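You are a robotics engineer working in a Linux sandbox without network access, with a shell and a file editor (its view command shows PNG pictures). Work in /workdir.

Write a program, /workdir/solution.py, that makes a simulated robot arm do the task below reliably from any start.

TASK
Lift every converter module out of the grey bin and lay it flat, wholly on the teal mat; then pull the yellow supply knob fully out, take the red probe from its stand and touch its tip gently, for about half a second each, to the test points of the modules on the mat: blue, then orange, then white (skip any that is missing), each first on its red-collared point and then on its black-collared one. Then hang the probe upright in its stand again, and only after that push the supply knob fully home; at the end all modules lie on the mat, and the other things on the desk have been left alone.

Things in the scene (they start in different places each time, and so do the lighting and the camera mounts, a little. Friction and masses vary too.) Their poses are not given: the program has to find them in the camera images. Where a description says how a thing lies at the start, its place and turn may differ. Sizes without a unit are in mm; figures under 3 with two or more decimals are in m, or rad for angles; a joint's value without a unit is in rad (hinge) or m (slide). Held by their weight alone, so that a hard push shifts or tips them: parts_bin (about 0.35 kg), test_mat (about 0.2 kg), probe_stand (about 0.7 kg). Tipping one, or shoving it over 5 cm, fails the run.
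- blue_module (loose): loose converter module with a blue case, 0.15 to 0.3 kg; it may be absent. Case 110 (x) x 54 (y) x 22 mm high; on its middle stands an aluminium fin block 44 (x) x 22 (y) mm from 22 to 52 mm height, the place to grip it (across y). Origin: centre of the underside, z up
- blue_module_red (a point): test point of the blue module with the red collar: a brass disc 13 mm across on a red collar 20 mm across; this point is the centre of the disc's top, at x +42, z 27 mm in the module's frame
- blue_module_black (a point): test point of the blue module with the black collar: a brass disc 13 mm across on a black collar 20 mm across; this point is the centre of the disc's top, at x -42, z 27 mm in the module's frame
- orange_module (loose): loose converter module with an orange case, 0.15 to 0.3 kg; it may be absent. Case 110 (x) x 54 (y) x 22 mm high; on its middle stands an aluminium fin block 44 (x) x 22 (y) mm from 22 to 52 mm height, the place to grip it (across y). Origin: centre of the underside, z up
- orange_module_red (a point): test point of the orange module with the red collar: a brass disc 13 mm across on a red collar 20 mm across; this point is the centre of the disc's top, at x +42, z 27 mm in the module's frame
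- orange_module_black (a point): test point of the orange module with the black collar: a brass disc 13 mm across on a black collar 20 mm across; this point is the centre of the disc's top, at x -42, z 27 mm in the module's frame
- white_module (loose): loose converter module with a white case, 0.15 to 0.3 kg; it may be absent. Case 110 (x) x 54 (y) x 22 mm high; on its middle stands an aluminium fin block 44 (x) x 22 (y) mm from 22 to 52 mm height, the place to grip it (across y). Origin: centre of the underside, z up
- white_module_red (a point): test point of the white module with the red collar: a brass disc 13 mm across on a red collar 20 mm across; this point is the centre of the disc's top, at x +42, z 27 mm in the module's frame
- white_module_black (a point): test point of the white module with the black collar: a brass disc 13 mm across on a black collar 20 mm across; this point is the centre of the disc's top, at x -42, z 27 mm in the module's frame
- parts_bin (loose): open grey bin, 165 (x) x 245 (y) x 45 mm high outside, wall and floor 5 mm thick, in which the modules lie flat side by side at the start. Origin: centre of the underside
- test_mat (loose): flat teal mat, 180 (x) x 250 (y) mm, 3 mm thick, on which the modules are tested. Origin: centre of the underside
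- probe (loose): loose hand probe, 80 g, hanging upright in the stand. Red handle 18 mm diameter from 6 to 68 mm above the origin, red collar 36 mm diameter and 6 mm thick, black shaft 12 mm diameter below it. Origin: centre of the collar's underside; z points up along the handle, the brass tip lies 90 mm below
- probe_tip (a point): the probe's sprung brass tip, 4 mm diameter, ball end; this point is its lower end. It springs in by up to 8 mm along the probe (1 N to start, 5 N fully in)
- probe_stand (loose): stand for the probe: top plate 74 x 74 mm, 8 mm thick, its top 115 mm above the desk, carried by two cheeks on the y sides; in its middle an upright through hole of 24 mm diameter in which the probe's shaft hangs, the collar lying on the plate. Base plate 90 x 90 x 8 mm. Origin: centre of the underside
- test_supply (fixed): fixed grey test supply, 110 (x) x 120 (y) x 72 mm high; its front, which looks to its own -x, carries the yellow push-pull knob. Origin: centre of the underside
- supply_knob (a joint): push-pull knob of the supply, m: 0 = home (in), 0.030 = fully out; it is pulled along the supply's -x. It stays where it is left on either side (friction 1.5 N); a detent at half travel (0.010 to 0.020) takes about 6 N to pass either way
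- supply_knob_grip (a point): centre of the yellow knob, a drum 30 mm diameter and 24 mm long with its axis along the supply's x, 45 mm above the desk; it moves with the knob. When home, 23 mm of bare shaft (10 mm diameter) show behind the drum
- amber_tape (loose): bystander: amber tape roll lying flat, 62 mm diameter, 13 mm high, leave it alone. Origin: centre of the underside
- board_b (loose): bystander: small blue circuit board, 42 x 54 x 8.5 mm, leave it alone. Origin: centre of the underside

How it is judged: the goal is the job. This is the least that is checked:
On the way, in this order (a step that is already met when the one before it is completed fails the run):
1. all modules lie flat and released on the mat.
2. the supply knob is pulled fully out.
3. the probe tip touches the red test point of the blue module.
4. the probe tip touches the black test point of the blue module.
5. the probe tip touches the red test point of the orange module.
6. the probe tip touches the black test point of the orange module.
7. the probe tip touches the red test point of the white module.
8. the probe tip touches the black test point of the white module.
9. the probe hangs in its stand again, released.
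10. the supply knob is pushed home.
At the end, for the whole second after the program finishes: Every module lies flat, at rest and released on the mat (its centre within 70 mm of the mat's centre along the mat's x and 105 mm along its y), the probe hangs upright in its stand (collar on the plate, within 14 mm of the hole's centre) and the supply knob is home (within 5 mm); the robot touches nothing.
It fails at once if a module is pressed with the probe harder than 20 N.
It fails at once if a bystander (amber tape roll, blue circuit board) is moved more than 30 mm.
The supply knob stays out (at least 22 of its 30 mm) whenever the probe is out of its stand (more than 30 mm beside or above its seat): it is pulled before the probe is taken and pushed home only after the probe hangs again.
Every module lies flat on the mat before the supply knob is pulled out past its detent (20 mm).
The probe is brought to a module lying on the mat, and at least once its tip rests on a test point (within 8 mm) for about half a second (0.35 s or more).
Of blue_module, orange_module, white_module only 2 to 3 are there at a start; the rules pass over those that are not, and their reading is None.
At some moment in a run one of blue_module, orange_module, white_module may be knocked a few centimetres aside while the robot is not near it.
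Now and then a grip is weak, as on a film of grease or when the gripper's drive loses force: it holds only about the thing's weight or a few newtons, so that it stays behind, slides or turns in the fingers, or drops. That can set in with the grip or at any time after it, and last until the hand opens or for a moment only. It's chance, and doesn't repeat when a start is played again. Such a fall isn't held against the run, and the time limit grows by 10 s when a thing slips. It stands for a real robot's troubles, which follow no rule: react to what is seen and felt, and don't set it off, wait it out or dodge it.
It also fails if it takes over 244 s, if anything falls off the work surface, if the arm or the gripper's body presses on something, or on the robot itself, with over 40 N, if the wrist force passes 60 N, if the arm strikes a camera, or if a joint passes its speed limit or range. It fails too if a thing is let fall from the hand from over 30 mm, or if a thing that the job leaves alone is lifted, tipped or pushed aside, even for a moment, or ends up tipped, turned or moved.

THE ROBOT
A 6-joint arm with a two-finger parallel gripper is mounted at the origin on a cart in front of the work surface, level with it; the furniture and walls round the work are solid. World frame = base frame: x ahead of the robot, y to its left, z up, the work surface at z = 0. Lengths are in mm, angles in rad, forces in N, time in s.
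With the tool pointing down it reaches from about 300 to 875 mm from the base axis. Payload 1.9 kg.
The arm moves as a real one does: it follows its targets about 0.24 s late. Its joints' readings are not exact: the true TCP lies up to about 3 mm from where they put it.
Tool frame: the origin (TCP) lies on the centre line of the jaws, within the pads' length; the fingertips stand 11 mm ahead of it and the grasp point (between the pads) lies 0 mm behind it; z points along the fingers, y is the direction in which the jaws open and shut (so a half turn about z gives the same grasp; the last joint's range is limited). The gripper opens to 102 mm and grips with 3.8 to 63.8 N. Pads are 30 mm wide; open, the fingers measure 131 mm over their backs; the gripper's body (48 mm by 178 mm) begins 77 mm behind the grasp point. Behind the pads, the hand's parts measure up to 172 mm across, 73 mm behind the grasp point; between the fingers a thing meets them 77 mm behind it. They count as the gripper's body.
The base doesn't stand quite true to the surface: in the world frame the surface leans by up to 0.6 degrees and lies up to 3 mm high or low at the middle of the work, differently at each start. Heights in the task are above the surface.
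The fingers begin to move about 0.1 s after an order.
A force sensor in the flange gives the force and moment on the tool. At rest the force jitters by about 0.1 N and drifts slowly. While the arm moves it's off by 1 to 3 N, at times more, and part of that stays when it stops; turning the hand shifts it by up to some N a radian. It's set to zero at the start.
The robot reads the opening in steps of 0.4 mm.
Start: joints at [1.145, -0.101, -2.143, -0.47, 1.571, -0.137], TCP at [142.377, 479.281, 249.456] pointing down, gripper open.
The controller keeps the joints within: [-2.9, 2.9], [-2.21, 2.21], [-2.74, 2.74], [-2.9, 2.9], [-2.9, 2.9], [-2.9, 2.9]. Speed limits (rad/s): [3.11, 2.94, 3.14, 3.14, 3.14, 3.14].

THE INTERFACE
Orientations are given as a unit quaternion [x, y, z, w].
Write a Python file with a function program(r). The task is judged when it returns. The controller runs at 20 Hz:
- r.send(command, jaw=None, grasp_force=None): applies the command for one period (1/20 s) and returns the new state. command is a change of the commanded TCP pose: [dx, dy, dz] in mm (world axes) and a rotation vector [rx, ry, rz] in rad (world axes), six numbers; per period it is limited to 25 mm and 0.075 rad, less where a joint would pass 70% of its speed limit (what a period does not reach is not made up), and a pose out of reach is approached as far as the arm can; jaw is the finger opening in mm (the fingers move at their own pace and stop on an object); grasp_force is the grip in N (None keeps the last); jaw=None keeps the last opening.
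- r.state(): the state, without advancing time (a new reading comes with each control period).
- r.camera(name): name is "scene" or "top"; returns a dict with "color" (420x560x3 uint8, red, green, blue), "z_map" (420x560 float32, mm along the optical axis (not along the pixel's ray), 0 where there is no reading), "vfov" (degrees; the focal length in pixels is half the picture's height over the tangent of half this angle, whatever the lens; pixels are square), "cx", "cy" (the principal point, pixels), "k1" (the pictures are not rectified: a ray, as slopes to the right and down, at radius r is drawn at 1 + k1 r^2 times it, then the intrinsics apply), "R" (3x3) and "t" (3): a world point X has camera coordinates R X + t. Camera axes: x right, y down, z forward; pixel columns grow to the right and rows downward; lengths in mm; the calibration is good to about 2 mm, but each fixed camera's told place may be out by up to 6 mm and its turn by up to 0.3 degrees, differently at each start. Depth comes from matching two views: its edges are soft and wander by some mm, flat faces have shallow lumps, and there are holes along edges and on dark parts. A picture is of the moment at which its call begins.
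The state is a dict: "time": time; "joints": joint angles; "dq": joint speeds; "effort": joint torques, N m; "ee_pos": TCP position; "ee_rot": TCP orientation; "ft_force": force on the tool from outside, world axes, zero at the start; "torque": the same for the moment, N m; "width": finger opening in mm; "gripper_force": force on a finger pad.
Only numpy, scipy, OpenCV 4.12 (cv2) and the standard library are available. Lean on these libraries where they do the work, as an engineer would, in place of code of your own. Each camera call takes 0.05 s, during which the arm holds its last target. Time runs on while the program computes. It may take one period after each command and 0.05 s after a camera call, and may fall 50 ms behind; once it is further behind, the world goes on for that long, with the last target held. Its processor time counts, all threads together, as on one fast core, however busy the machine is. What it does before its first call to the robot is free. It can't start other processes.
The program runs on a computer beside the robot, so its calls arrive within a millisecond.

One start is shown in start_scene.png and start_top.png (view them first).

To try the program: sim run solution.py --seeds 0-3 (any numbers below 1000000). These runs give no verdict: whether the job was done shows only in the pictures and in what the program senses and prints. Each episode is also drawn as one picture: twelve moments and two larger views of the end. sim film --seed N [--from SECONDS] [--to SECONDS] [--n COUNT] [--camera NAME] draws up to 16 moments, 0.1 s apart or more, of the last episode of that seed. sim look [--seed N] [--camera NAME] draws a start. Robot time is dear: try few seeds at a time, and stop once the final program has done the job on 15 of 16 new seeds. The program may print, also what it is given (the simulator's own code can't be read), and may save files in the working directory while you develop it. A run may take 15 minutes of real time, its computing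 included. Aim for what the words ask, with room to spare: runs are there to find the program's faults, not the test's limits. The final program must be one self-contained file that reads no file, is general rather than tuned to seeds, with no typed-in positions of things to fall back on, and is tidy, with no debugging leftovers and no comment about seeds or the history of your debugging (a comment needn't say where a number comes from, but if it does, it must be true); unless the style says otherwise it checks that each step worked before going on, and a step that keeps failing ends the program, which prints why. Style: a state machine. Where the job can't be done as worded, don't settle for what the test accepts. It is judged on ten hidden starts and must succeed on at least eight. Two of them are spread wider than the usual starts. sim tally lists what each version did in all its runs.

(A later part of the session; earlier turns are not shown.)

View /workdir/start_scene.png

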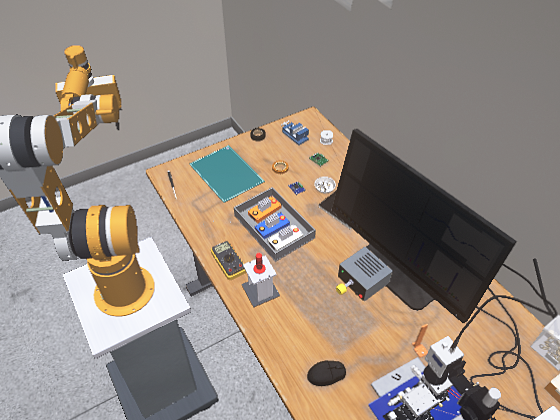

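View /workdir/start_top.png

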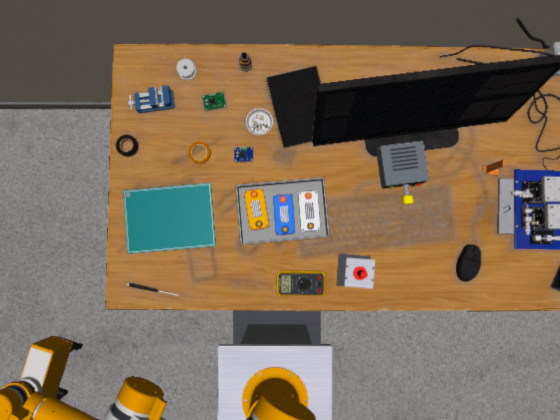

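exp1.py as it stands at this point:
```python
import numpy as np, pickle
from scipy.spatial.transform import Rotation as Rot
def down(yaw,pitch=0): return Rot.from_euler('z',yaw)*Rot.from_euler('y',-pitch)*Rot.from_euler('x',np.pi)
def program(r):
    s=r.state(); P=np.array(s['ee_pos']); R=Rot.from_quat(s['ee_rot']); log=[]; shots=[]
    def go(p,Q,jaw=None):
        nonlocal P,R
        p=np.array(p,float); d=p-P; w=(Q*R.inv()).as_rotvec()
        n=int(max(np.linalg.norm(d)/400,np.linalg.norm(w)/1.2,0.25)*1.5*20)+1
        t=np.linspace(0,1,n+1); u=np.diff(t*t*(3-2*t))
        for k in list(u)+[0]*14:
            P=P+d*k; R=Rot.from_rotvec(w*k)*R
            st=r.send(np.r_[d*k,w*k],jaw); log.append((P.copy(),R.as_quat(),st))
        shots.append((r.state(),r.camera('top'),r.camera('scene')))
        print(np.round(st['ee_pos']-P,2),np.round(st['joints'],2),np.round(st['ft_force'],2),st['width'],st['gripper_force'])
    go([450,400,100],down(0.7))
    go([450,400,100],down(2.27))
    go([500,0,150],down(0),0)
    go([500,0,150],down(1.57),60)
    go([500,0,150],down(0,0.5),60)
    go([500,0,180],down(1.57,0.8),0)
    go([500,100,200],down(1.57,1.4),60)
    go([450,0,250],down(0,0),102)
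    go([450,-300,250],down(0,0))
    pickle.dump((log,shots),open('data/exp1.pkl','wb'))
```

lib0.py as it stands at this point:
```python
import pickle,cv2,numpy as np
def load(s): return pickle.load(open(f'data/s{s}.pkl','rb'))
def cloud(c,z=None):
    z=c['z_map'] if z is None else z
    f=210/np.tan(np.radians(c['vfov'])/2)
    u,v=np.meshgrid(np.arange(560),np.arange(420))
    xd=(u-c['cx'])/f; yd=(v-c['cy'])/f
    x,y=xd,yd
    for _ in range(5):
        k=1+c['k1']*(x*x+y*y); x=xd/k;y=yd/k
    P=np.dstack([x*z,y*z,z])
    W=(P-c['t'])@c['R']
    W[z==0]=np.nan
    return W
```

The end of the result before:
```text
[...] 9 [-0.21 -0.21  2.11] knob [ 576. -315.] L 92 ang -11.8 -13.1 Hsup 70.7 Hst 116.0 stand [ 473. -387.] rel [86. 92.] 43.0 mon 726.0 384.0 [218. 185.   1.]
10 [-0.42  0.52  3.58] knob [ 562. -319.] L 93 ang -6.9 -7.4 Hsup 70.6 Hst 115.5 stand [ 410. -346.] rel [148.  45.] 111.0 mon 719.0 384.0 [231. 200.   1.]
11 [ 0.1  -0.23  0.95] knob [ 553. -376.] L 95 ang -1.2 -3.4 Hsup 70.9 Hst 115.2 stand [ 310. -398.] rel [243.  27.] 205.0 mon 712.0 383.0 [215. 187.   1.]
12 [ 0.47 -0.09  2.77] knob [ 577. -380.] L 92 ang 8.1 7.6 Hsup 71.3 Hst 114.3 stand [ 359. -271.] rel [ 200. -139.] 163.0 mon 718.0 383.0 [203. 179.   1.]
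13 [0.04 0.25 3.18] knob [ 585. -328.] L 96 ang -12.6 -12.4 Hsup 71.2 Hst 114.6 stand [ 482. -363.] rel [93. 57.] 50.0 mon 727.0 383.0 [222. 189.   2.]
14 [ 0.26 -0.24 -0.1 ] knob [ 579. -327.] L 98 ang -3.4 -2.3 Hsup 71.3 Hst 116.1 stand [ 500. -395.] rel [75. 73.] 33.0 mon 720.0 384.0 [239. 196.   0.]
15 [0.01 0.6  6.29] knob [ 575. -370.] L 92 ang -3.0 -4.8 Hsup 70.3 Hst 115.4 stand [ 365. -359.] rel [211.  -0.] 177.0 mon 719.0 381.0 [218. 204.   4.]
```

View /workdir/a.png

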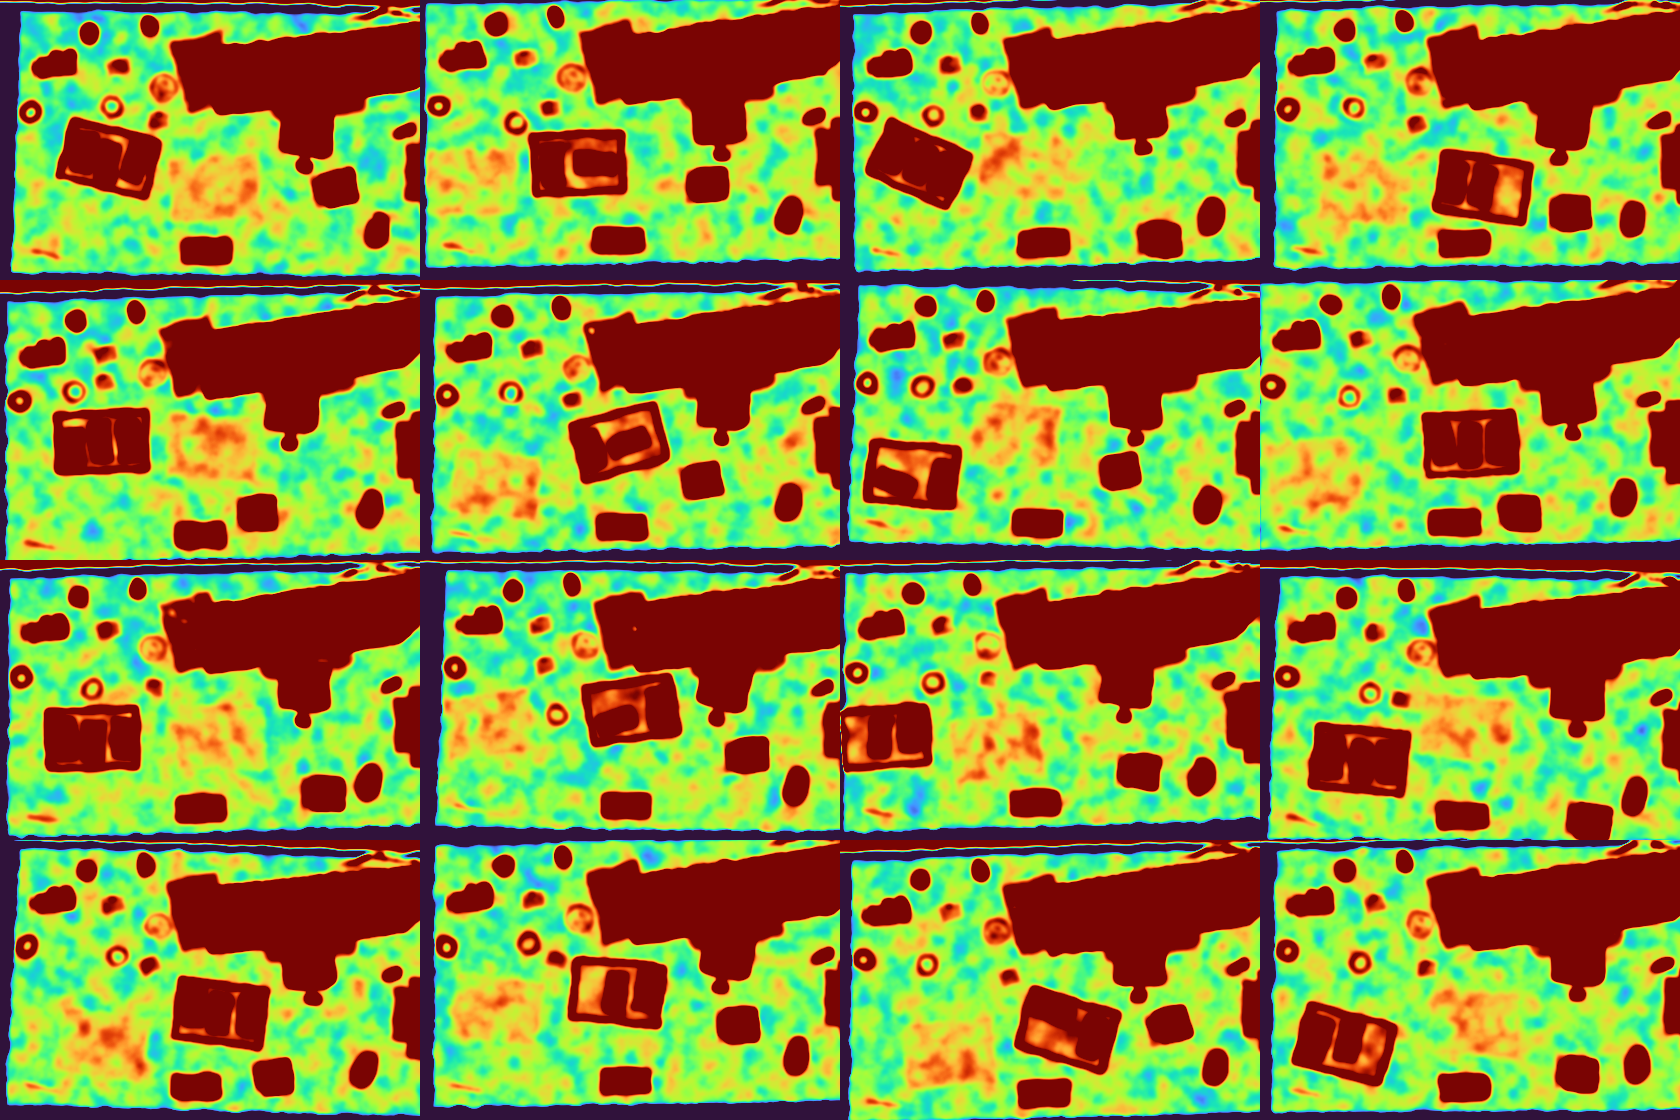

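```bash
cd /workdir; mkdir -p src; cat > src/a_head.py <<'E'
"""Move the converter modules from the bin to the mat and test them with the probe.

The program is a state machine (class Job). After every action it returns to LOOK, which
moves the arm out of the camera's way, sees what the action achieved and picks the next one.
Lengths are in mm, angles in rad, forces in N. Poses are 4x4 matrices in the world frame.
"""
from collections import Counter
from dataclasses import dataclass
from itertools import product

import cv2
import numpy as np
from scipy import ndimage, optimize
from scipy.spatial.transform import Rotation

cv2.setNumThreads(1)

PERIOD = 0.05
UP = np.array([0.0, 0.0, 1.0])

# Things, in their own frames.
COLOURS = ("blue", "orange", "white")  # in the order of testing
CASE_HALF = np.array([55.0, 27.0])
CASE_TOP, FIN_TOP = 22.0, 52.0
FIN_LENGTH, FIN_WIDTH = 44.0, 22.0
POINT_X, POINT_TOP = 42.0, 27.0
DISC_RADIUS, RING_RADIUS = 6.5, 10.0
MAT_HALF, MAT_TOP = np.array([90.0, 125.0]), 3.0
STAND_HALF, STAND_TOP = 37.0, 115.0
COLLAR_RADIUS, COLLAR_TOP = 18.0, 6.0
HANDLE_RADIUS, HANDLE_TOP = 9.0, 68.0
SHAFT_RADIUS, PROBE_LENGTH = 6.0, 90.0
SPRING_START, SPRING_RATE = 1.0, 0.5
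SUPPLY_TOP = 72.0
KNOB_HEIGHT, KNOB_DIAMETER, KNOB_TRAVEL = 45.0, 30.0, 30.0

# The arm: link lengths fitted to its joint and TCP readings, and its joint ranges.
SHOULDER_HEIGHT, UPPER_ARM, FOREARM = 287.03, 356.08, 359.13
WRIST_OFFSET, WRIST_LINK, TOOL_LENGTH = 68.3, 211.22, 229.0
JOINT_RANGE = np.array([2.9, 2.21, 2.74, 2.9, 2.9, 2.9])
REACH = 875.0

# The hand, in the tool frame. Its back is a white face that the top camera can see.
FINGERTIP, PAD_HALF, FINGER_THICKNESS = 11.0, 15.0, 14.5
BODY_HALF, BODY_FRONT = np.array([25.0, 89.0]), 73.0
FACE_HALF, FACE_BEHIND = np.array([22.0, 83.0]), 184.0


class JobFailed(Exception):
    """The job cannot go on; the message says why."""


# ---------------------------------------------------------------- geometry

def shift(x=0.0, y=0.0, z=0.0):
    pose = np.eye(4)
    pose[:3, 3] = x, y, z
    return pose


def turn(axis, angle):
    pose = np.eye(4)
    pose[:3, :3] = Rotation.from_euler(axis, angle).as_matrix()
    return pose


def frame(origin, x_axis, z_axis=UP):
    """The pose at origin with this z axis and its x axis as near to x_axis as can be."""
    z = unit(z_axis)
    y = unit(np.cross(z, x_axis))
    pose = shift(*origin)
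    pose[:3, :3] = np.column_stack([np.cross(y, z), y, z])
    return pose


def unit(vector):
    return np.asarray(vector, float) / np.linalg.norm(vector)


def heading(angle):
    return np.array([np.cos(angle), np.sin(angle), 0.0])


def to_world(pose, points):
    return np.asarray(points) @ pose[:3, :3].T + pose[:3, 3]


def to_local(pose, points):
    return (np.asarray(points) - pose[:3, 3]) @ pose[:3, :3]


def at_height(pose, z):
    return shift(z=z - pose[2, 3]) @ pose


def distance(a, b):
    return np.linalg.norm(a[:3, 3] - b[:3, 3])


def rotation_between(a, b):
    """The rotation vector, in world axes, that turns pose a like pose b."""
    return Rotation.from_matrix(b[:3, :3] @ a[:3, :3].T).as_rotvec()


def tilt(pose):
    return np.arccos(min(1.0, abs(pose[2, 2])))


def grid(*axes):
    return np.stack(np.meshgrid(*axes, indexing="ij"), axis=-1)


def span(half, step):
    return np.arange(-half, half + step / 2, step)


def outline(half, z=0.0):
    """The corners of a centred rectangle."""
    return np.array([[x * half[0], y * half[1], z] for x, y in ((1, 1), (-1, 1), (-1, -1), (1, -1))])


def fit_plane(points, bands):
    """Coefficients of z = a x + b y + c, dropping the points outside ever narrower bands."""
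    rows = np.column_stack([points[:, :2], np.ones(len(points))])
    plane = np.array([0.0, 0.0, np.median(points[:, 2])])
    for band in bands:
        near = np.abs(rows @ plane - points[:, 2]) < band
        plane = np.linalg.lstsq(rows[near], points[near, 2], rcond=None)[0]
    return plane


DOWN = turn("x", np.pi)
HALF_TURN = turn("z", np.pi)


# ---------------------------------------------------------------- arm model

def arm_direction(base_angle, lean):
    """A unit vector in the arm's plane, leaning outwards from the vertical."""
    return heading(base_angle) * np.sin(lean) + UP * np.cos(lean)


def tool_pose(origin, q):
    """The pose at origin that is turned as the tool is at the joint angles q."""
    lean = q[1] - q[2] + q[3]
    z = np.sin(q[4]) * arm_direction(q[0], lean + np.pi / 2) - np.cos(q[4]) * heading(q[0] + np.pi / 2)
    link = arm_direction(q[0], lean)
    return frame(origin, np.cos(q[5]) * link + np.sin(q[5]) * np.cross(z, link), z)


def joints_for(pose):
    """Elbow-up joint angles for a tool pose, or None if it is out of range or near a singularity."""
    x, z = pose[:3, 0], pose[:3, 2]
    wrist = pose[:3, 3] - TOOL_LENGTH * z
    radius = np.hypot(*wrist[:2])
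    if radius < 2 * WRIST_OFFSET:
        return None
    base = np.arctan2(wrist[1], wrist[0]) - np.arcsin(WRIST_OFFSET / radius)
    outward = heading(base)
    bend = np.arccos(np.clip(-z @ heading(base + np.pi / 2), -1, 1))
    lean = np.arctan2(z @ outward, z[2]) % (2 * np.pi) - np.pi / 2
    link = arm_direction(base, lean)
    target = wrist - WRIST_LINK * link - SHOULDER_HEIGHT * UP
    out, rise = target @ outward, target[2]
    cosine = (out ** 2 + rise ** 2 - UPPER_ARM ** 2 - FOREARM ** 2) / (2 * UPPER_ARM * FOREARM)
    if abs(cosine) > 0.99 or np.sin(bend) < 0.35:
        return None
    elbow = np.arccos(cosine)
    shoulder = np.arctan2(out, rise) - np.arctan2(FOREARM * np.sin(elbow), UPPER_ARM + FOREARM * cosine)
    roll = np.arctan2(x @ np.cross(z, link), x @ link)
    q = np.array([base, shoulder, -elbow, lean - shoulder - elbow, bend, roll])
    return q if np.all(np.abs(q) < JOINT_RANGE - 0.02) else None


def hand_distances(pose, opening, points):
    """Each point's distance from the fingers and the gripper's body (0 inside them)."""
    local = to_local(pose, points)
    local[:, :2] = np.abs(local[:, :2])
    boxes = (([0, opening / 2, -BODY_FRONT], [PAD_HALF, opening / 2 + FINGER_THICKNESS, FINGERTIP]),
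             ([0, 0, -FACE_BEHIND], [*BODY_HALF, -BODY_FRONT]))
    return np.min([np.linalg.norm(local - np.clip(local, low, high), axis=1) for low, high in boxes], axis=0)


def link_distances(pose, q, points):
    """Each point's distance from the arm's links, taken as capsules."""
    z, side = pose[:3, 2], heading(q[0] + np.pi / 2)
    wrist = pose[:3, 3] - TOOL_LENGTH * z
    knuckle = wrist - WRIST_LINK * arm_direction(q[0], q[1] - q[2] + q[3])
    shoulder = SHOULDER_HEIGHT * UP
    elbow = shoulder + UPPER_ARM * arm_direction(q[0], q[1])
    capsules = ((wrist + 30 * z, wrist - 25 * z, 38), (wrist, knuckle, 38),
                (knuckle, knuckle - 115 * side, 52), (knuckle - 60 * side, elbow - 20 * side, 50),
                (elbow + 110 * side, elbow - 60 * side, 65), (elbow + 70 * side, shoulder + 70 * side, 60))
    gaps = []
    for start, end, radius in capsules:
        offset, axis = points - start, end - start
        along = np.clip(offset @ axis / (axis @ axis), 0, 1)
        gaps.append(np.linalg.norm(offset - along[:, None] * axis, axis=1) - radius)
    return np.min(gaps, axis=0)


def clearance(poses, opening, points):
    """The least distance between the robot and the points over these tool poses."""
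    least = np.inf
    for pose in poses:
        q = joints_for(pose)
        if q is None:
            return -np.inf
        least = min(least, hand_distances(pose, opening, points).min(), link_distances(pose, q, points).min())
    return least


def first_clear(options, room, wanted, needed, what):
    """The first option with the wanted room, else the roomiest one if it has what is needed."""
    best, most = None, -np.inf
    for option in options:
        found = room(option)
        if found >= wanted:
            return option
        if found > most:
            best, most = option, found
    if most < needed:
        raise JobFailed(f"no room for the hand to {what}")
    return best


def easier_half_turn(pose):
    """The pose or its half turn (the same grasp), whichever twists the last joint less."""
    def twist(option):
        q = joints_for(option)
        return np.inf if q is None else abs(q[5])
    return min((pose, pose @ HALF_TURN), key=twist)

E
cat > src/c_vision.py <<'E'

# ---------------------------------------------------------------- cameras

class Camera:
    """A fixed camera, with a correction to its told pose."""

    def __init__(self, robot, name):
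        self.robot, self.name = robot, name
        shot = robot.camera(name)
        rows, columns = shot["z_map"].shape
        self.focal = rows / 2 / np.tan(np.radians(shot["vfov"]) / 2)
        self.centre, self.k1 = np.array([shot["cx"], shot["cy"]]), shot["k1"]
        self.pose = shift(*(-shot["R"].T @ shot["t"]))
        self.pose[:3, :3] = shot["R"].T
        self.pixel_rays = self.rays(grid(np.arange(rows), np.arange(columns))[..., ::-1]).astype(np.float32)

    def rays(self, pixels):
        drawn = (pixels - self.centre) / self.focal
        slopes = drawn
        for _ in range(4):
            slopes = drawn / (1 + self.k1 * np.sum(slopes ** 2, axis=-1, keepdims=True))
        return np.concatenate([slopes, np.ones_like(slopes[..., :1])], axis=-1)

    def project(self, points):
        local = to_local(self.pose, points)
        slopes = local[..., :2] / local[..., 2:]
        return self.centre + self.focal * slopes * (1 + self.k1 * np.sum(slopes ** 2, axis=-1, keepdims=True))

    def onto_level(self, points, z):
        """Slide points along their lines of sight to the world height z."""
        eye = self.pose[:3, 3]
        return eye + (points - eye) * ((z - eye[2]) / (points[..., 2] - eye[2]))[..., None]

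    def sample(self, image, points):
        """The image's values where a two-dimensional array of world points is drawn."""
        pixels = self.project(points).astype(np.float32)
        return cv2.remap(image.astype(np.float32, copy=False), pixels, None, cv2.INTER_LINEAR)

    def shoot(self, frames):
        """Colour and depth, averaged over several pictures; depth is NaN where unknown."""
        shots = [self.robot.camera(self.name) for _ in range(frames)]
        colour = np.mean([shot["color"] for shot in shots], axis=0, dtype=np.float32)
        depths = np.array([shot["z_map"] for shot in shots])
        count = np.count_nonzero(depths, axis=0).astype(np.float32)
        return colour, depths.sum(axis=0) / np.where(count > 0, count, np.nan)


class View:
    """A picture with a world point and a height above the desk for each pixel."""

    def __init__(self, camera, picture, desk=None):
        self.camera = camera
        self.colour, depth = picture
        self.red, self.green, self.blue = cv2.split(self.colour)
        self.points = to_world(camera.pose.astype(np.float32), camera.pixel_rays * depth[..., None])
        x, y, z = cv2.split(self.points)
        self.in_reach = (x > 0) & (np.hypot(x, y) < REACH) & (np.hypot(x, y) > 250)
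        self.desk = desk if desk is not None else fit_plane(
            self.points[self.in_reach & (np.abs(z) < 25)][::3], (15, 8, 5, 3, 3))
        height = np.nan_to_num(z - self.level(self.points), nan=-100.0).astype(np.float32)
        self.height = cv2.medianBlur(height, 3)

    def level(self, points):
        """The desk's z under the points."""
        return points[..., 0] * self.desk[0] + points[..., 1] * self.desk[1] + self.desk[2]

    def between(self, low, high):
        return (self.height > low) & (self.height < high)

    def at_height(self, points, height):
        """Slide points along their lines of sight to this height above the desk."""
        for _ in range(2):
            points = self.camera.onto_level(points, self.level(points) + height)
        return points

    def pixel_points(self, mask, height):
        """Where the masked pixels lie if they are at this height above the desk."""
        return self.at_height(to_world(self.camera.pose, self.camera.pixel_rays[mask]), height)

    def patch(self, pose, half, step):
        """The picture resampled on the xy plane of a pose, and the world points sampled."""
        points = to_world(pose, grid(span(half[0], step), span(half[1], step), [0.0])[:, :, 0])
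        return self.camera.sample(self.colour, points), points

    def rectangle(self, mask, height):
        """Pose and size of the rectangle round the masked pixels; x is its shorter side."""
        points = self.pixel_points(mask, height)
        centre, size, degrees = cv2.minAreaRect(points[:, :2].astype(np.float32))
        angle = np.radians(degrees) + (np.pi / 2 if size[0] > size[1] else 0)
        return frame([*centre, self.level(np.array(centre))], heading(angle)), np.sort(size)

    def redness(self):
        return (self.red - np.maximum(self.green, self.blue)) / (self.red + 20)


def blobs(mask, least_area):
    """The mask's connected parts, largest first."""
    _, labels, stats, _ = cv2.connectedComponentsWithStats(mask.astype(np.uint8))
    areas = stats[1:, cv2.CC_STAT_AREA]
    return [labels == index + 1 for index in np.argsort(-areas) if areas[index] >= least_area]


def morph(mask, operation, size):
    return cv2.morphologyEx(mask.astype(np.uint8), operation, np.ones((size, size), np.uint8)) > 0


def peak(scores):
    return np.unravel_index(np.argmax(scores), scores.shape)


# ---------------------------------------------------------------- hand-eye calibration

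def find_hand_face(view, tool):
    """Where the camera puts the centre of the hand's white back face, or None."""
    step, search = 0.5, 20
    face = tool @ shift(z=-FACE_BEHIND)
    _, points = view.patch(face, FACE_HALF + search, step)
    white = view.camera.sample(view.blue, points)
    rise = view.camera.sample(np.nan_to_num(view.points[..., 2]), points) - points[..., 2]
    on_face = (np.abs(rise) < 20) & (white > 100)
    if on_face.mean() < 0.05:
        return None
    white = np.minimum(white, np.percentile(white[on_face], 30))
    on_face &= white > 0.9 * white.max()
    size = np.round(2 * FACE_HALF / step).astype(int)
    corner = peak(cv2.matchTemplate(on_face.astype(np.float32), np.ones(size, np.float32), cv2.TM_CCORR))

    def middle(axis):
        """Midway between the two edges across this axis, as an index into the patch."""
        lines, lit = np.moveaxis(white, axis, 0), np.moveaxis(on_face, axis, 0)
        edges = []
        for edge, inward in ((corner[axis], 1), (corner[axis] + size[axis], -1)):
            window = np.clip(edge + inward * np.arange(-10, 15), 0, len(lines) - 1)
            usable = lit[window[-1]] & lit[window[-3]]
            if usable.sum() < 20:
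                return np.nan
            slope = np.diff(lines[window][:, usable].mean(axis=1))
            weight = np.maximum(slope - slope.max() / 2, 0)
            edges.append(np.average((window[1:] + window[:-1]) / 2, weights=weight + 1e-9))
        return np.mean(edges) if abs(edges[1] - edges[0] - size[axis]) * step < 4 else np.nan

    offset = np.array([middle(0), middle(1)]) * step - FACE_HALF - search
    if np.isnan(offset).any():
        return None
    inner = morph(on_face, cv2.MORPH_ERODE, 21)
    return view.camera.onto_level(to_world(face, [*offset, 0]), face[2, 3] + np.median(rise[inner]))


def corrected_pose(camera, seen, true):
    """The camera pose, near the told one, that best moves the seen points onto the true ones."""
    local = to_local(camera.pose, seen)
    scatter, leeway = np.array([0.6, 0.6, 1.2]), np.array([3.5] * 3 + [0.003] * 3)

    def moved(change):
        nudge = shift(*change[:3])
        nudge[:3, :3] = Rotation.from_rotvec(change[3:]).as_matrix()
        return camera.pose @ nudge

    def misfit(scaled):
        return np.append((to_world(moved(scaled * leeway), local) - true) / scatter, scaled)

    return moved(optimize.least_squares(misfit, np.zeros(6)).x * leeway)


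# ---------------------------------------------------------------- finding things

def find_mat(view):
    """The mat's pose, or None unless its whole outline is seen."""
    teal = (view.green > 1.25 * view.red) & (view.blue > 1.2 * view.red) & (view.blue < 1.25 * view.green)
    teal = morph(morph(teal & view.between(-8, 12), cv2.MORPH_CLOSE, 3), cv2.MORPH_OPEN, 2)
    for blob in blobs(teal, 800):
        pose, size = view.rectangle(blob, MAT_TOP)
        if np.all(np.abs(size - 2 * MAT_HALF) < 18):
            return pose
    return None


def case_mask(view, colour):
    red, green, blue = view.red, view.green, view.blue
    if colour == "blue":
        tinted = (blue > red + 55) & (blue > 1.3 * green)
    elif colour == "orange":
        tinted = (red > 150) & (blue < 0.25 * red) & (green > 0.35 * red) & (green < 0.85 * red)
    else:
        darkest = np.minimum(np.minimum(red, green), blue)
        tinted = (darkest > 160) & (darkest > 0.75 * np.maximum(np.maximum(red, green), blue))
    return tinted & view.between(14, 80) & view.in_reach


def case_template(angle, step):
    """Weights that favour a case's coloured top and penalise the same colour just round it."""
    x, y = np.abs(grid(span(69, step), span(69, step)) @ turn("z", angle)[:2, :2]).transpose(2, 0, 1)
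    case = (x < CASE_HALF[0]) & (y < CASE_HALF[1])
    top = case & ~((x < FIN_LENGTH / 2) & (y < FIN_WIDTH / 2)) & (np.hypot(x - POINT_X, y) > RING_RADIUS)
    border = (x < CASE_HALF[0] + 9) & (y < CASE_HALF[1] + 9) & ~case
    return (top / top.sum() - 0.5 * border / border.sum()).astype(np.float32)


def rough_cases(view, mask):
    """Rough poses of the case tops that the mask's larger parts may be."""
    step, angles = 3.0, np.radians(np.arange(0, 180, 7.5))
    templates = [case_template(angle, step) for angle in angles]
    margin = len(templates[0]) // 2
    for blob in blobs(morph(mask, cv2.MORPH_CLOSE, 5), 180):
        centre = np.nanmedian(view.points[blob & mask], axis=0)
        _, points = view.patch(shift(*centre), (120, 120), step)
        seen = view.camera.sample(mask, points)
        scores = np.array([cv2.matchTemplate(seen, template, cv2.TM_CCORR) for template in templates])
        best, row, column = peak(scores)
        if scores.max() > 0.35:
            yield frame(points[row + margin, column + margin], heading(angles[best]))


def find_test_point(view, near, case_colour):
    """The collared disc nearest a pose: its centre, its match and how red its collar is."""
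    step, half, search = 0.5, 12.0, 10.0
    patch, points = view.patch(near, (half + search, half + search), step)
    radius = np.linalg.norm(grid(span(half, step), span(half, step)), axis=-1)
    best = None
    for collar in ((225, 50, 40), (35, 35, 35)):
        drawn = np.where((radius < RING_RADIUS)[..., None], collar, case_colour)
        drawn = np.where((radius < DISC_RADIUS)[..., None], (205, 160, 55), drawn).astype(np.float32)
        scores = cv2.matchTemplate(patch, cv2.GaussianBlur(drawn, (0, 0), 2.0 / step), cv2.TM_CCOEFF_NORMED)
        if best is None or scores.max() > best[0]:
            best = scores.max(), peak(scores)
    score, (row, column) = best
    ring = patch[row:row + len(radius), column:column + len(radius)][(radius > 7.5) & (radius < 9.5)]
    return points[row + len(radius) // 2, column + len(radius) // 2], score, ring[:, 0].mean()


def find_module(view, colour):
    """The pose of the module of this colour, if it is seen from above with both test points."""
    mask = case_mask(view, colour)
    core = morph(mask, cv2.MORPH_ERODE, 3)
    for rough in rough_cases(view, mask):
        points = view.points[core]
        local = np.abs(to_local(rough, points))
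        inside = np.all(local[:, :2] < CASE_HALF, axis=1) & ((local[:, 1] > 15) | (local[:, 0] > 30))
        if inside.sum() < 30:
            continue
        plane = fit_plane(points[inside], (50, 12, 6))
        origin = view.camera.onto_level(rough[:3, 3], plane @ [*rough[:2, 3], 1])
        top = frame(origin, rough[:3, 0], [-plane[0], -plane[1], 1])
        if tilt(top) < np.radians(10) and origin[2] - view.level(origin) < CASE_TOP + 10:
            top = frame(view.at_height(origin, CASE_TOP + MAT_TOP), rough[:3, 0])
        case_colour = np.median(view.colour[core][inside], axis=0)
        ends = [find_test_point(view, top @ shift(x, 0, POINT_TOP - CASE_TOP), case_colour)
                for x in (POINT_X, -POINT_X)]
        (black, black_score, _), (red, red_score, _) = sorted(ends, key=lambda end: end[2])
        DBG.append((colour, np.degrees(np.arctan(np.hypot(*plane[:2]))), origin[2] - view.level(origin), black_score, red_score, np.linalg.norm(red - black), abs(ends[0][2]-ends[1][2]), *case_colour))
        if min(red_score, black_score) > 0.4 and abs(np.linalg.norm(red - black) - 2 * POINT_X) < 8:
            return frame((red + black) / 2, red - black, top[:3, 2]) @ shift(z=-POINT_TOP)
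    return None


def find_stand(view):
    """The pose of the centre of the stand's top face, or None."""
    raised = view.between(STAND_TOP - 12, STAND_TOP + 12) & view.in_reach & (view.blue > 90)
    for blob in blobs(morph(raised, cv2.MORPH_OPEN, 3), 250):
        shade = np.median(view.blue[blob])
        plate = morph(blob, cv2.MORPH_DILATE, 9) & (np.abs(view.blue - shade) < 0.25 * shade)
        plate = blobs(morph(plate & ~view.between(-20, 40), cv2.MORPH_OPEN, 2), 1)[0]
        pose, size = view.rectangle(plate, STAND_TOP)
        DBG.append(('stand', *size, shade))
        if np.all(np.abs(size - 2 * STAND_HALF) < 10):
            return shift(z=STAND_TOP) @ pose
    return None


def find_hanging_probe(view, stand):
    """The probe's origin if it hangs upright in the stand, else None."""
    step, half, search = 0.5, 45.0, 16.0
    collar = stand[:3, 3] + COLLAR_TOP * UP
    _, points = view.patch(shift(*collar), (half + search, half + search), step)
    seen = (view.camera.sample(view.redness(), points) > 0.42).astype(np.float32)
    end = view.camera.onto_level(stand[:3, 3] + HANDLE_TOP * UP, collar[2]) - collar
    offsets = grid(span(half, step), span(half, step))
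    along = np.clip(offsets @ end[:2] / (end @ end + 1e-6), 0, 1)
    drawn = (np.linalg.norm(offsets, axis=-1) < COLLAR_RADIUS) | (
        np.linalg.norm(offsets - along[..., None] * end[:2], axis=-1) < HANDLE_RADIUS)
    scores = cv2.matchTemplate(seen, drawn.astype(np.float32), cv2.TM_CCOEFF_NORMED)
    row, column = np.array(peak(scores)) + len(drawn) // 2
    DBG.append(('probe', scores.max(), *(points[row, column]-collar)[:2]))
    return points[row, column] - COLLAR_TOP * UP if scores.max() > 0.8 else None


def find_knob(view, near=None):
    """The centre of the yellow drum, or None."""
    yellow = (view.green > 0.72 * view.red) & (view.green < 1.1 * view.red) & (view.blue < 0.3 * view.green)
    yellow &= view.green > 60
    for core in blobs(yellow & view.between(40, 68) & view.in_reach, 25):
        drum = morph(core, cv2.MORPH_DILATE, 7) & yellow
        pose, size = view.rectangle(drum, KNOB_HEIGHT)
        centre = view.pixel_points(drum, KNOB_HEIGHT).mean(axis=0)
        DBG.append(('knob', *size, *centre))
        if size[0] > 15 and size[1] < 42 and (near is None or np.linalg.norm(centre - near) < 50):
            return centre
    return None


def find_pull_direction(view, knob):
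    """The direction in which the supply's front looks, or None."""
    raised = morph(view.between(SUPPLY_TOP - 8, SUPPLY_TOP + 8), cv2.MORPH_OPEN, 5)
    for blob in blobs(raised, 1000):
        shade = np.median(view.colour[blob], axis=0)
        alike = np.abs(view.colour - shade).max(axis=-1) < 0.25 * shade.max()
        top = morph(morph(blob, cv2.MORPH_DILATE, 7) & alike, cv2.MORPH_OPEN, 3)
        pose, size = view.rectangle(top, SUPPLY_TOP)
        offset = to_local(pose, knob)[:2]
        DBG.append(('supply', *size, *offset, np.degrees(np.arctan(pose[1,0]/pose[0,0]))))
        if 70 < np.linalg.norm(offset) < 140 and size[0] > 90:
            axis = np.argmax(np.abs(offset))
            return unit(pose[:3, axis] * np.sign(offset[axis]) + unit([*(knob - pose[:3, 3])[:2], 0]))
    return None

E
cat > off.py <<'E'
import pickle,time,sys
DBG=[]
exec(open('src/a_head.py').read()+open('src/c_vision.py').read())
np.set_printoptions(precision=2,suppress=True,linewidth=200)
class Fake:
    def __init__(s,d): s.d=d; s.i=0
    def camera(s,n): s.i+=1; return s.d[n][s.i%len(s.d[n])]
log,shots=pickle.load(open('data/exp1.pkl','rb'))
for l in log[::60]:
    st=l[2]; P=shift(*st['ee_pos']); P[:3,:3]=Rotation.from_quat(st['ee_rot']).as_matrix()
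    q=joints_for(P); print(None if q is None else (np.abs(q-st['joints']).max(), np.abs(tool_pose(P[:3,3],q)-P).max()))
for i in (0,1,2,3,7,8):
    st,c,_=shots[i]; P=shift(*st['ee_pos']); P[:3,:3]=Rotation.from_quat(st['ee_rot']).as_matrix()
    cam=Camera(Fake({'top':[c]}),'top'); f=find_hand_face(View(cam,cam.shoot(1)),P)
    print(i,None if f is None else f-to_world(P,[0,0,-FACE_BEHIND]))
ims=[]
for s in range(16):
    cam=Camera(Fake(pickle.load(open(f'data/s{s}.pkl','rb'))),'top')
    DBG.clear(); t=[time.process_time()]
    v=View(cam,cam.shoot(4)); t.append(time.process_time())
    mods={c:find_module(v,c) for c in COLOURS}; t.append(time.process_time())
    mat=find_mat(v); st=find_stand(v); pr=find_hanging_probe(v,st); kn=find_knob(v); pd=find_pull_direction(v,kn); t.append(time.process_time())
    print('seed',s,np.diff(t),[c for c in mods if mods[c] is not None])
    for d in DBG: print('   ',d[0],np.array(d[1:]))
    im=cv2.resize(v.colour[...,::-1].astype('u1'),None,fx=3,fy=3,interpolation=cv2.INTER_CUBIC)
    px=lambda p:((cam.project(p)*3+1)*16).astype(int)
    poly=lambda p:cv2.polylines(im,[px(p)],True,(255,0,255),1,cv2.LINE_AA,4)
    dot=lambda p,c:cv2.circle(im,tuple(px(p)),32,c,-1,cv2.LINE_AA,4)
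    poly(to_world(mat,outline(MAT_HALF,3))); poly(to_world(st,outline([37,37]))); dot(kn,(0,0,0)); poly(np.array([kn,kn-pd*150])); dot(pr+6*UP,(255,255,0))
    for m in mods.values():
        if m is not None: poly(to_world(m,outline(CASE_HALF,22))); dot(to_world(m,[42,0,27]),(0,0,255)); dot(to_world(m,[-42,0,27]),(0,0,0))
    ims.append(im[420:910,290:1390])
for k in range(2): cv2.imwrite('ab'[k]+'.png',np.vstack([np.hstack(ims[k*8+i*2:k*8+i*2+2]) for i in range(4)]))
E
OMP_NUM_THREADS=1 python3 off.py
```

View /workdir/a.png

```text
(np.float64(5.551115123125783e-17), np.float64(1.457167719820518e-16))
(np.float64(3.3306690738754696e-16), np.float64(2.220446049250313e-16))
(np.float64(4.996003610813204e-16), np.float64(2.5478751053409354e-16))
(np.float64(3.3306690738754696e-16), np.float64(1.6653345369377348e-16))
(np.float64(1.3322676295501878e-15), np.float64(2.220446049250313e-16))
(np.float64(4.718447854656915e-16), np.float64(3.3306690738754696e-16))
(np.float64(5.551115123125783e-16), np.float64(6.106226635438361e-16))
(np.float64(2.220446049250313e-16), np.float64(1.7433970933566911e-16))
0 [ 1.44 -6.51 -0.84]
1 None
2 [ 1.03 -5.26 -0.34]
3 None
7 [ 1.49 -4.95  0.23]
8 [ 1.08 -4.78  1.95]
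seed 0 [0.02 0.09 0.03] ['blue', 'orange', 'white']
    blue [  3.    25.13   0.96   0.97  84.05  95.83  40.   101.   189.  ]
    orange [  1.62  24.95   0.85   0.79  82.54  57.43 249.   137.     0.  ]
    white [  0.78  25.93   0.93   0.91  83.15  68.36 236.   230.5  216.  ]
    stand [ 73.74  73.97 199.25]
    probe [0.95 2.5  2.  ]
    knob [  21.79   27.56  559.43 -331.88   48.68]
    supply [117.98 118.28  -0.36  91.31  84.35]
seed 1 [0.02 0.06 0.03] ['blue', 'white']
    blue [  5.82  25.55   0.97   0.97  83.72 114.56  40.5  108.25 195.25]
    white [  1.51  25.36   0.91   0.93  83.65  92.5  232.   226.   189.75]
    stand [ 73.67  74.76 180.75]
    probe [0.95 2.   3.  ]
    knob [  24.53   27.6   551.44 -345.83   41.3 ]
    supply [117.27 118.28  -0.27  93.05 -86.78]
seed 2 [0.02 0.08 0.03] ['blue', 'orange', 'white']
    blue [  2.    26.63   0.93   0.96  84.15  86.92  64.5  120.75 214.25]
    orange [  6.42  26.69   0.85   0.78  83.05  63.99 243.75 137.75   0.  ]
    white [  1.26  26.86   0.92   0.9   83.57  64.88 240.75 240.75 233.  ]
    stand [ 72.48  73.38 197.75]
    probe [0.94 2.   1.5 ]
    knob [  25.03   28.01  584.25 -349.54   44.53]
    supply [106.51 118.18 -96.85  -0.51   3.94]
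seed 3 [0.02 0.08 0.03] ['orange', 'white']
    blue [  1.    19.87   0.2    0.52  86.2   76.81  37.    48.5  119.25]
    orange [  3.01  26.35   0.83   0.83  82.07  54.58 247.5  140.25   2.25]
    white [  1.26  26.63   0.89   0.92  83.5   63.99 243.   238.   226.25]
    stand [ 72.3   72.76 205.75]
    probe [0.93 2.   2.  ]
    knob [  22.1    27.51  555.18 -335.77   48.4 ]
    supply [116.66 118.21  -0.06  91.67  81.97]
seed 4 [0.02 0.08 0.03] ['blue', 'orange', 'white']
    blue [  4.54  25.98   0.96   0.95  84.04 102.28  46.25 121.5  219.5 ]
    orange [  2.06  27.44   0.81   0.8   83.05  77.04 228.25 142.25   0.  ]
    white [  1.8   26.79   0.92   0.93  83.6   85.26 225.   226.75 229.5 ]
    stand [ 71.3   74.36 197.62]
    probe [0.95 1.5  2.5 ]
    knob [  23.     30.13  565.99 -314.19   38.99]
    supply [119.09 119.32  -0.48  93.01  83.14]
seed 5 [0.02 0.06 0.03] ['blue', 'white']
    blue [  0.22  25.56   0.94   0.95  83.54  94.67  57.5  129.75 228.  ]
    white [  3.32  25.87   0.93   0.96  83.04  71.8  222.5  225.75 232.  ]
    stand [ 72.97  73.21 193.  ]
    probe [0.94 2.   2.5 ]
    knob [  22.31   28.21  565.47 -350.1    41.09]
    supply [108.09 117.62  97.45   0.35  -5.17]
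seed 6 [0.02 0.06 0.03] ['blue', 'orange']
    blue [  0.69  25.62   0.93   0.96  84.04  89.79  52.75 102.75 196.75]
    orange [  0.98  26.68   0.82   0.71  83.02  75.12 221.5  141.5   16.25]
    stand [ 73.9   74.52 177.  ]
    probe [0.9 2.  2.5]
    knob [  22.11   27.78  564.65 -334.89   48.97]
    supply [104.12 118.19 -97.61   0.11   1.46]
seed 7 [0.02 0.08 0.03] ['blue', 'orange', 'white']
    blue [  2.05  27.24   0.95   0.96  84.01  98.66  47.5  123.75 232.5 ]
    orange [  3.7   26.16   0.87   0.8   83.    81.06 231.   168.75   0.  ]
    white [  0.74  25.97   0.93   0.94  83.54  78.94 228.25 228.   229.5 ]
    stand [ 71.36  72.02 189.  ]
    probe [0.96 2.   3.5 ]
    knob [  21.86   30.32  561.96 -395.33   43.28]
    supply [108.51 118.26 -95.32  -0.74   5.72]
seed 8 [0.02 0.08 0.03] ['blue', 'orange', 'white']
    blue [  4.35  26.76   0.94   0.96  83.68 100.95  56.5  112.   189.25]
    orange [  1.87  26.07   0.84   0.75  82.6   75.12 234.   156.     0.  ]
    white [  1.23  26.98   0.9    0.92  83.6   75.54 230.   233.   223.5 ]
    stand [ 72.62  73.48 227.25]
    probe [0.92 1.5  3.  ]
    knob [  19.38   28.12  556.08 -362.75   48.96]
    supply [106.54 117.34  97.03   1.46  -4.02]
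seed 9 [0.02 0.06 0.03] ['blue', 'orange']
    blue [  2.66  26.33   0.95   0.96  84.1  104.89  62.12 124.   220.5 ]
    orange [  6.09  25.98   0.84   0.73  83.01  82.09 227.25 167.75  31.  ]
    stand [ 72.88  73.2  179.75]
    probe [0.93 1.5  3.5 ]
    knob [  23.6    29.44  575.61 -315.04   47.95]
    supply [107.42 118.54  96.02   0.44 -12.54]
seed 10 [0.02 0.06 0.03] ['blue', 'white']
    blue [  3.67  26.35   0.94   0.97  83.62  87.9   61.25 110.   195.5 ]
    white [  2.99  27.12   0.95   0.92  83.01  59.77 245.   232.   219.25]
    stand [ 73.97  74.23 232.5 ]
    probe [0.9 2.  2. ]
    knob [  22.32   28.22  561.41 -318.92   45.16]
    supply [106.49 117.61  96.21   0.62  -7.02]
seed 11 [0.02 0.08 0.03] ['blue', 'orange', 'white']
    blue [  1.09  26.71   0.96   0.97  83.72  91.62  27.    98.75 203.  ]
    orange [  1.79  27.47   0.86   0.82  82.62  72.58 233.   106.75   0.  ]
    white [  0.72  26.91   0.89   0.96  83.51  73.12 229.5  223.25 203.  ]
    stand [ 73.85  74.39 186.5 ]
    probe [0.94 2.5  2.5 ]
    knob [  21.72   27.51  553.39 -376.25   47.27]
    supply [106.13 118.85  96.41   1.45  -1.76]
seed 12 [0.02 0.08 0.03] ['blue', 'orange', 'white']
    blue [  2.4   27.06   0.95   0.95  84.12  99.3   66.5  132.5  228.25]
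    orange [  2.63  26.52   0.86   0.77  82.51  75.13 228.   150.     0.  ]
    white [  2.73  26.31   0.92   0.93  83.79  80.01 225.   224.5  225.25]
    stand [ 73.51  73.91 211.  ]
    probe [0.92 1.5  2.  ]
    knob [  22.27   28.19  576.25 -380.34   48.85]
    supply [107.51 117.12 -95.19  -1.17   7.27]
seed 13 [0.02 0.06 0.03] ['blue', 'orange']
    blue [  1.24  24.78   0.95   0.97  84.12  92.31  64.   120.5  215.  ]
    orange [  0.93  26.05   0.86   0.77  82.51  77.81 231.   143.5   16.5 ]
    stand [ 72.61  74.   199.5 ]
    probe [0.9 2.5 1.5]
    knob [  21.75   27.28  585.14 -327.23   46.75]
    supply [118.49 119.92   0.18  90.65  77.59]
seed 14 [0.02 0.07 0.03] ['blue', 'white']
    blue [  3.39  27.75   0.95   0.98  84.01 113.58  47.25 114.25 209.  ]
    white [  1.83  26.37   0.93   0.92  83.68  75.69 245.5  244.   230.75]
    stand [ 73.36  73.83 211.  ]
    probe [0.94 2.   2.  ]
    knob [  21.83   27.51  580.45 -326.24   46.48]
    supply [108.34 118.05  97.05  -1.58  -2.79]
seed 15 [0.02 0.06 0.03] ['blue', 'white']
    blue [  1.33  26.06   0.95   0.97  83.01  89.18  69.75 131.75 232.88]
    white [  1.23  26.08   0.91   0.93  83.02  69.34 224.5  224.75 228.25]
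    stand [ 72.91  73.24 177.75]
    probe [0.89 2.   2.5 ]
    knob [  21.61   27.25  574.47 -369.68   47.54]
    supply [107.95 116.89  94.8   -0.34  -3.68]
```

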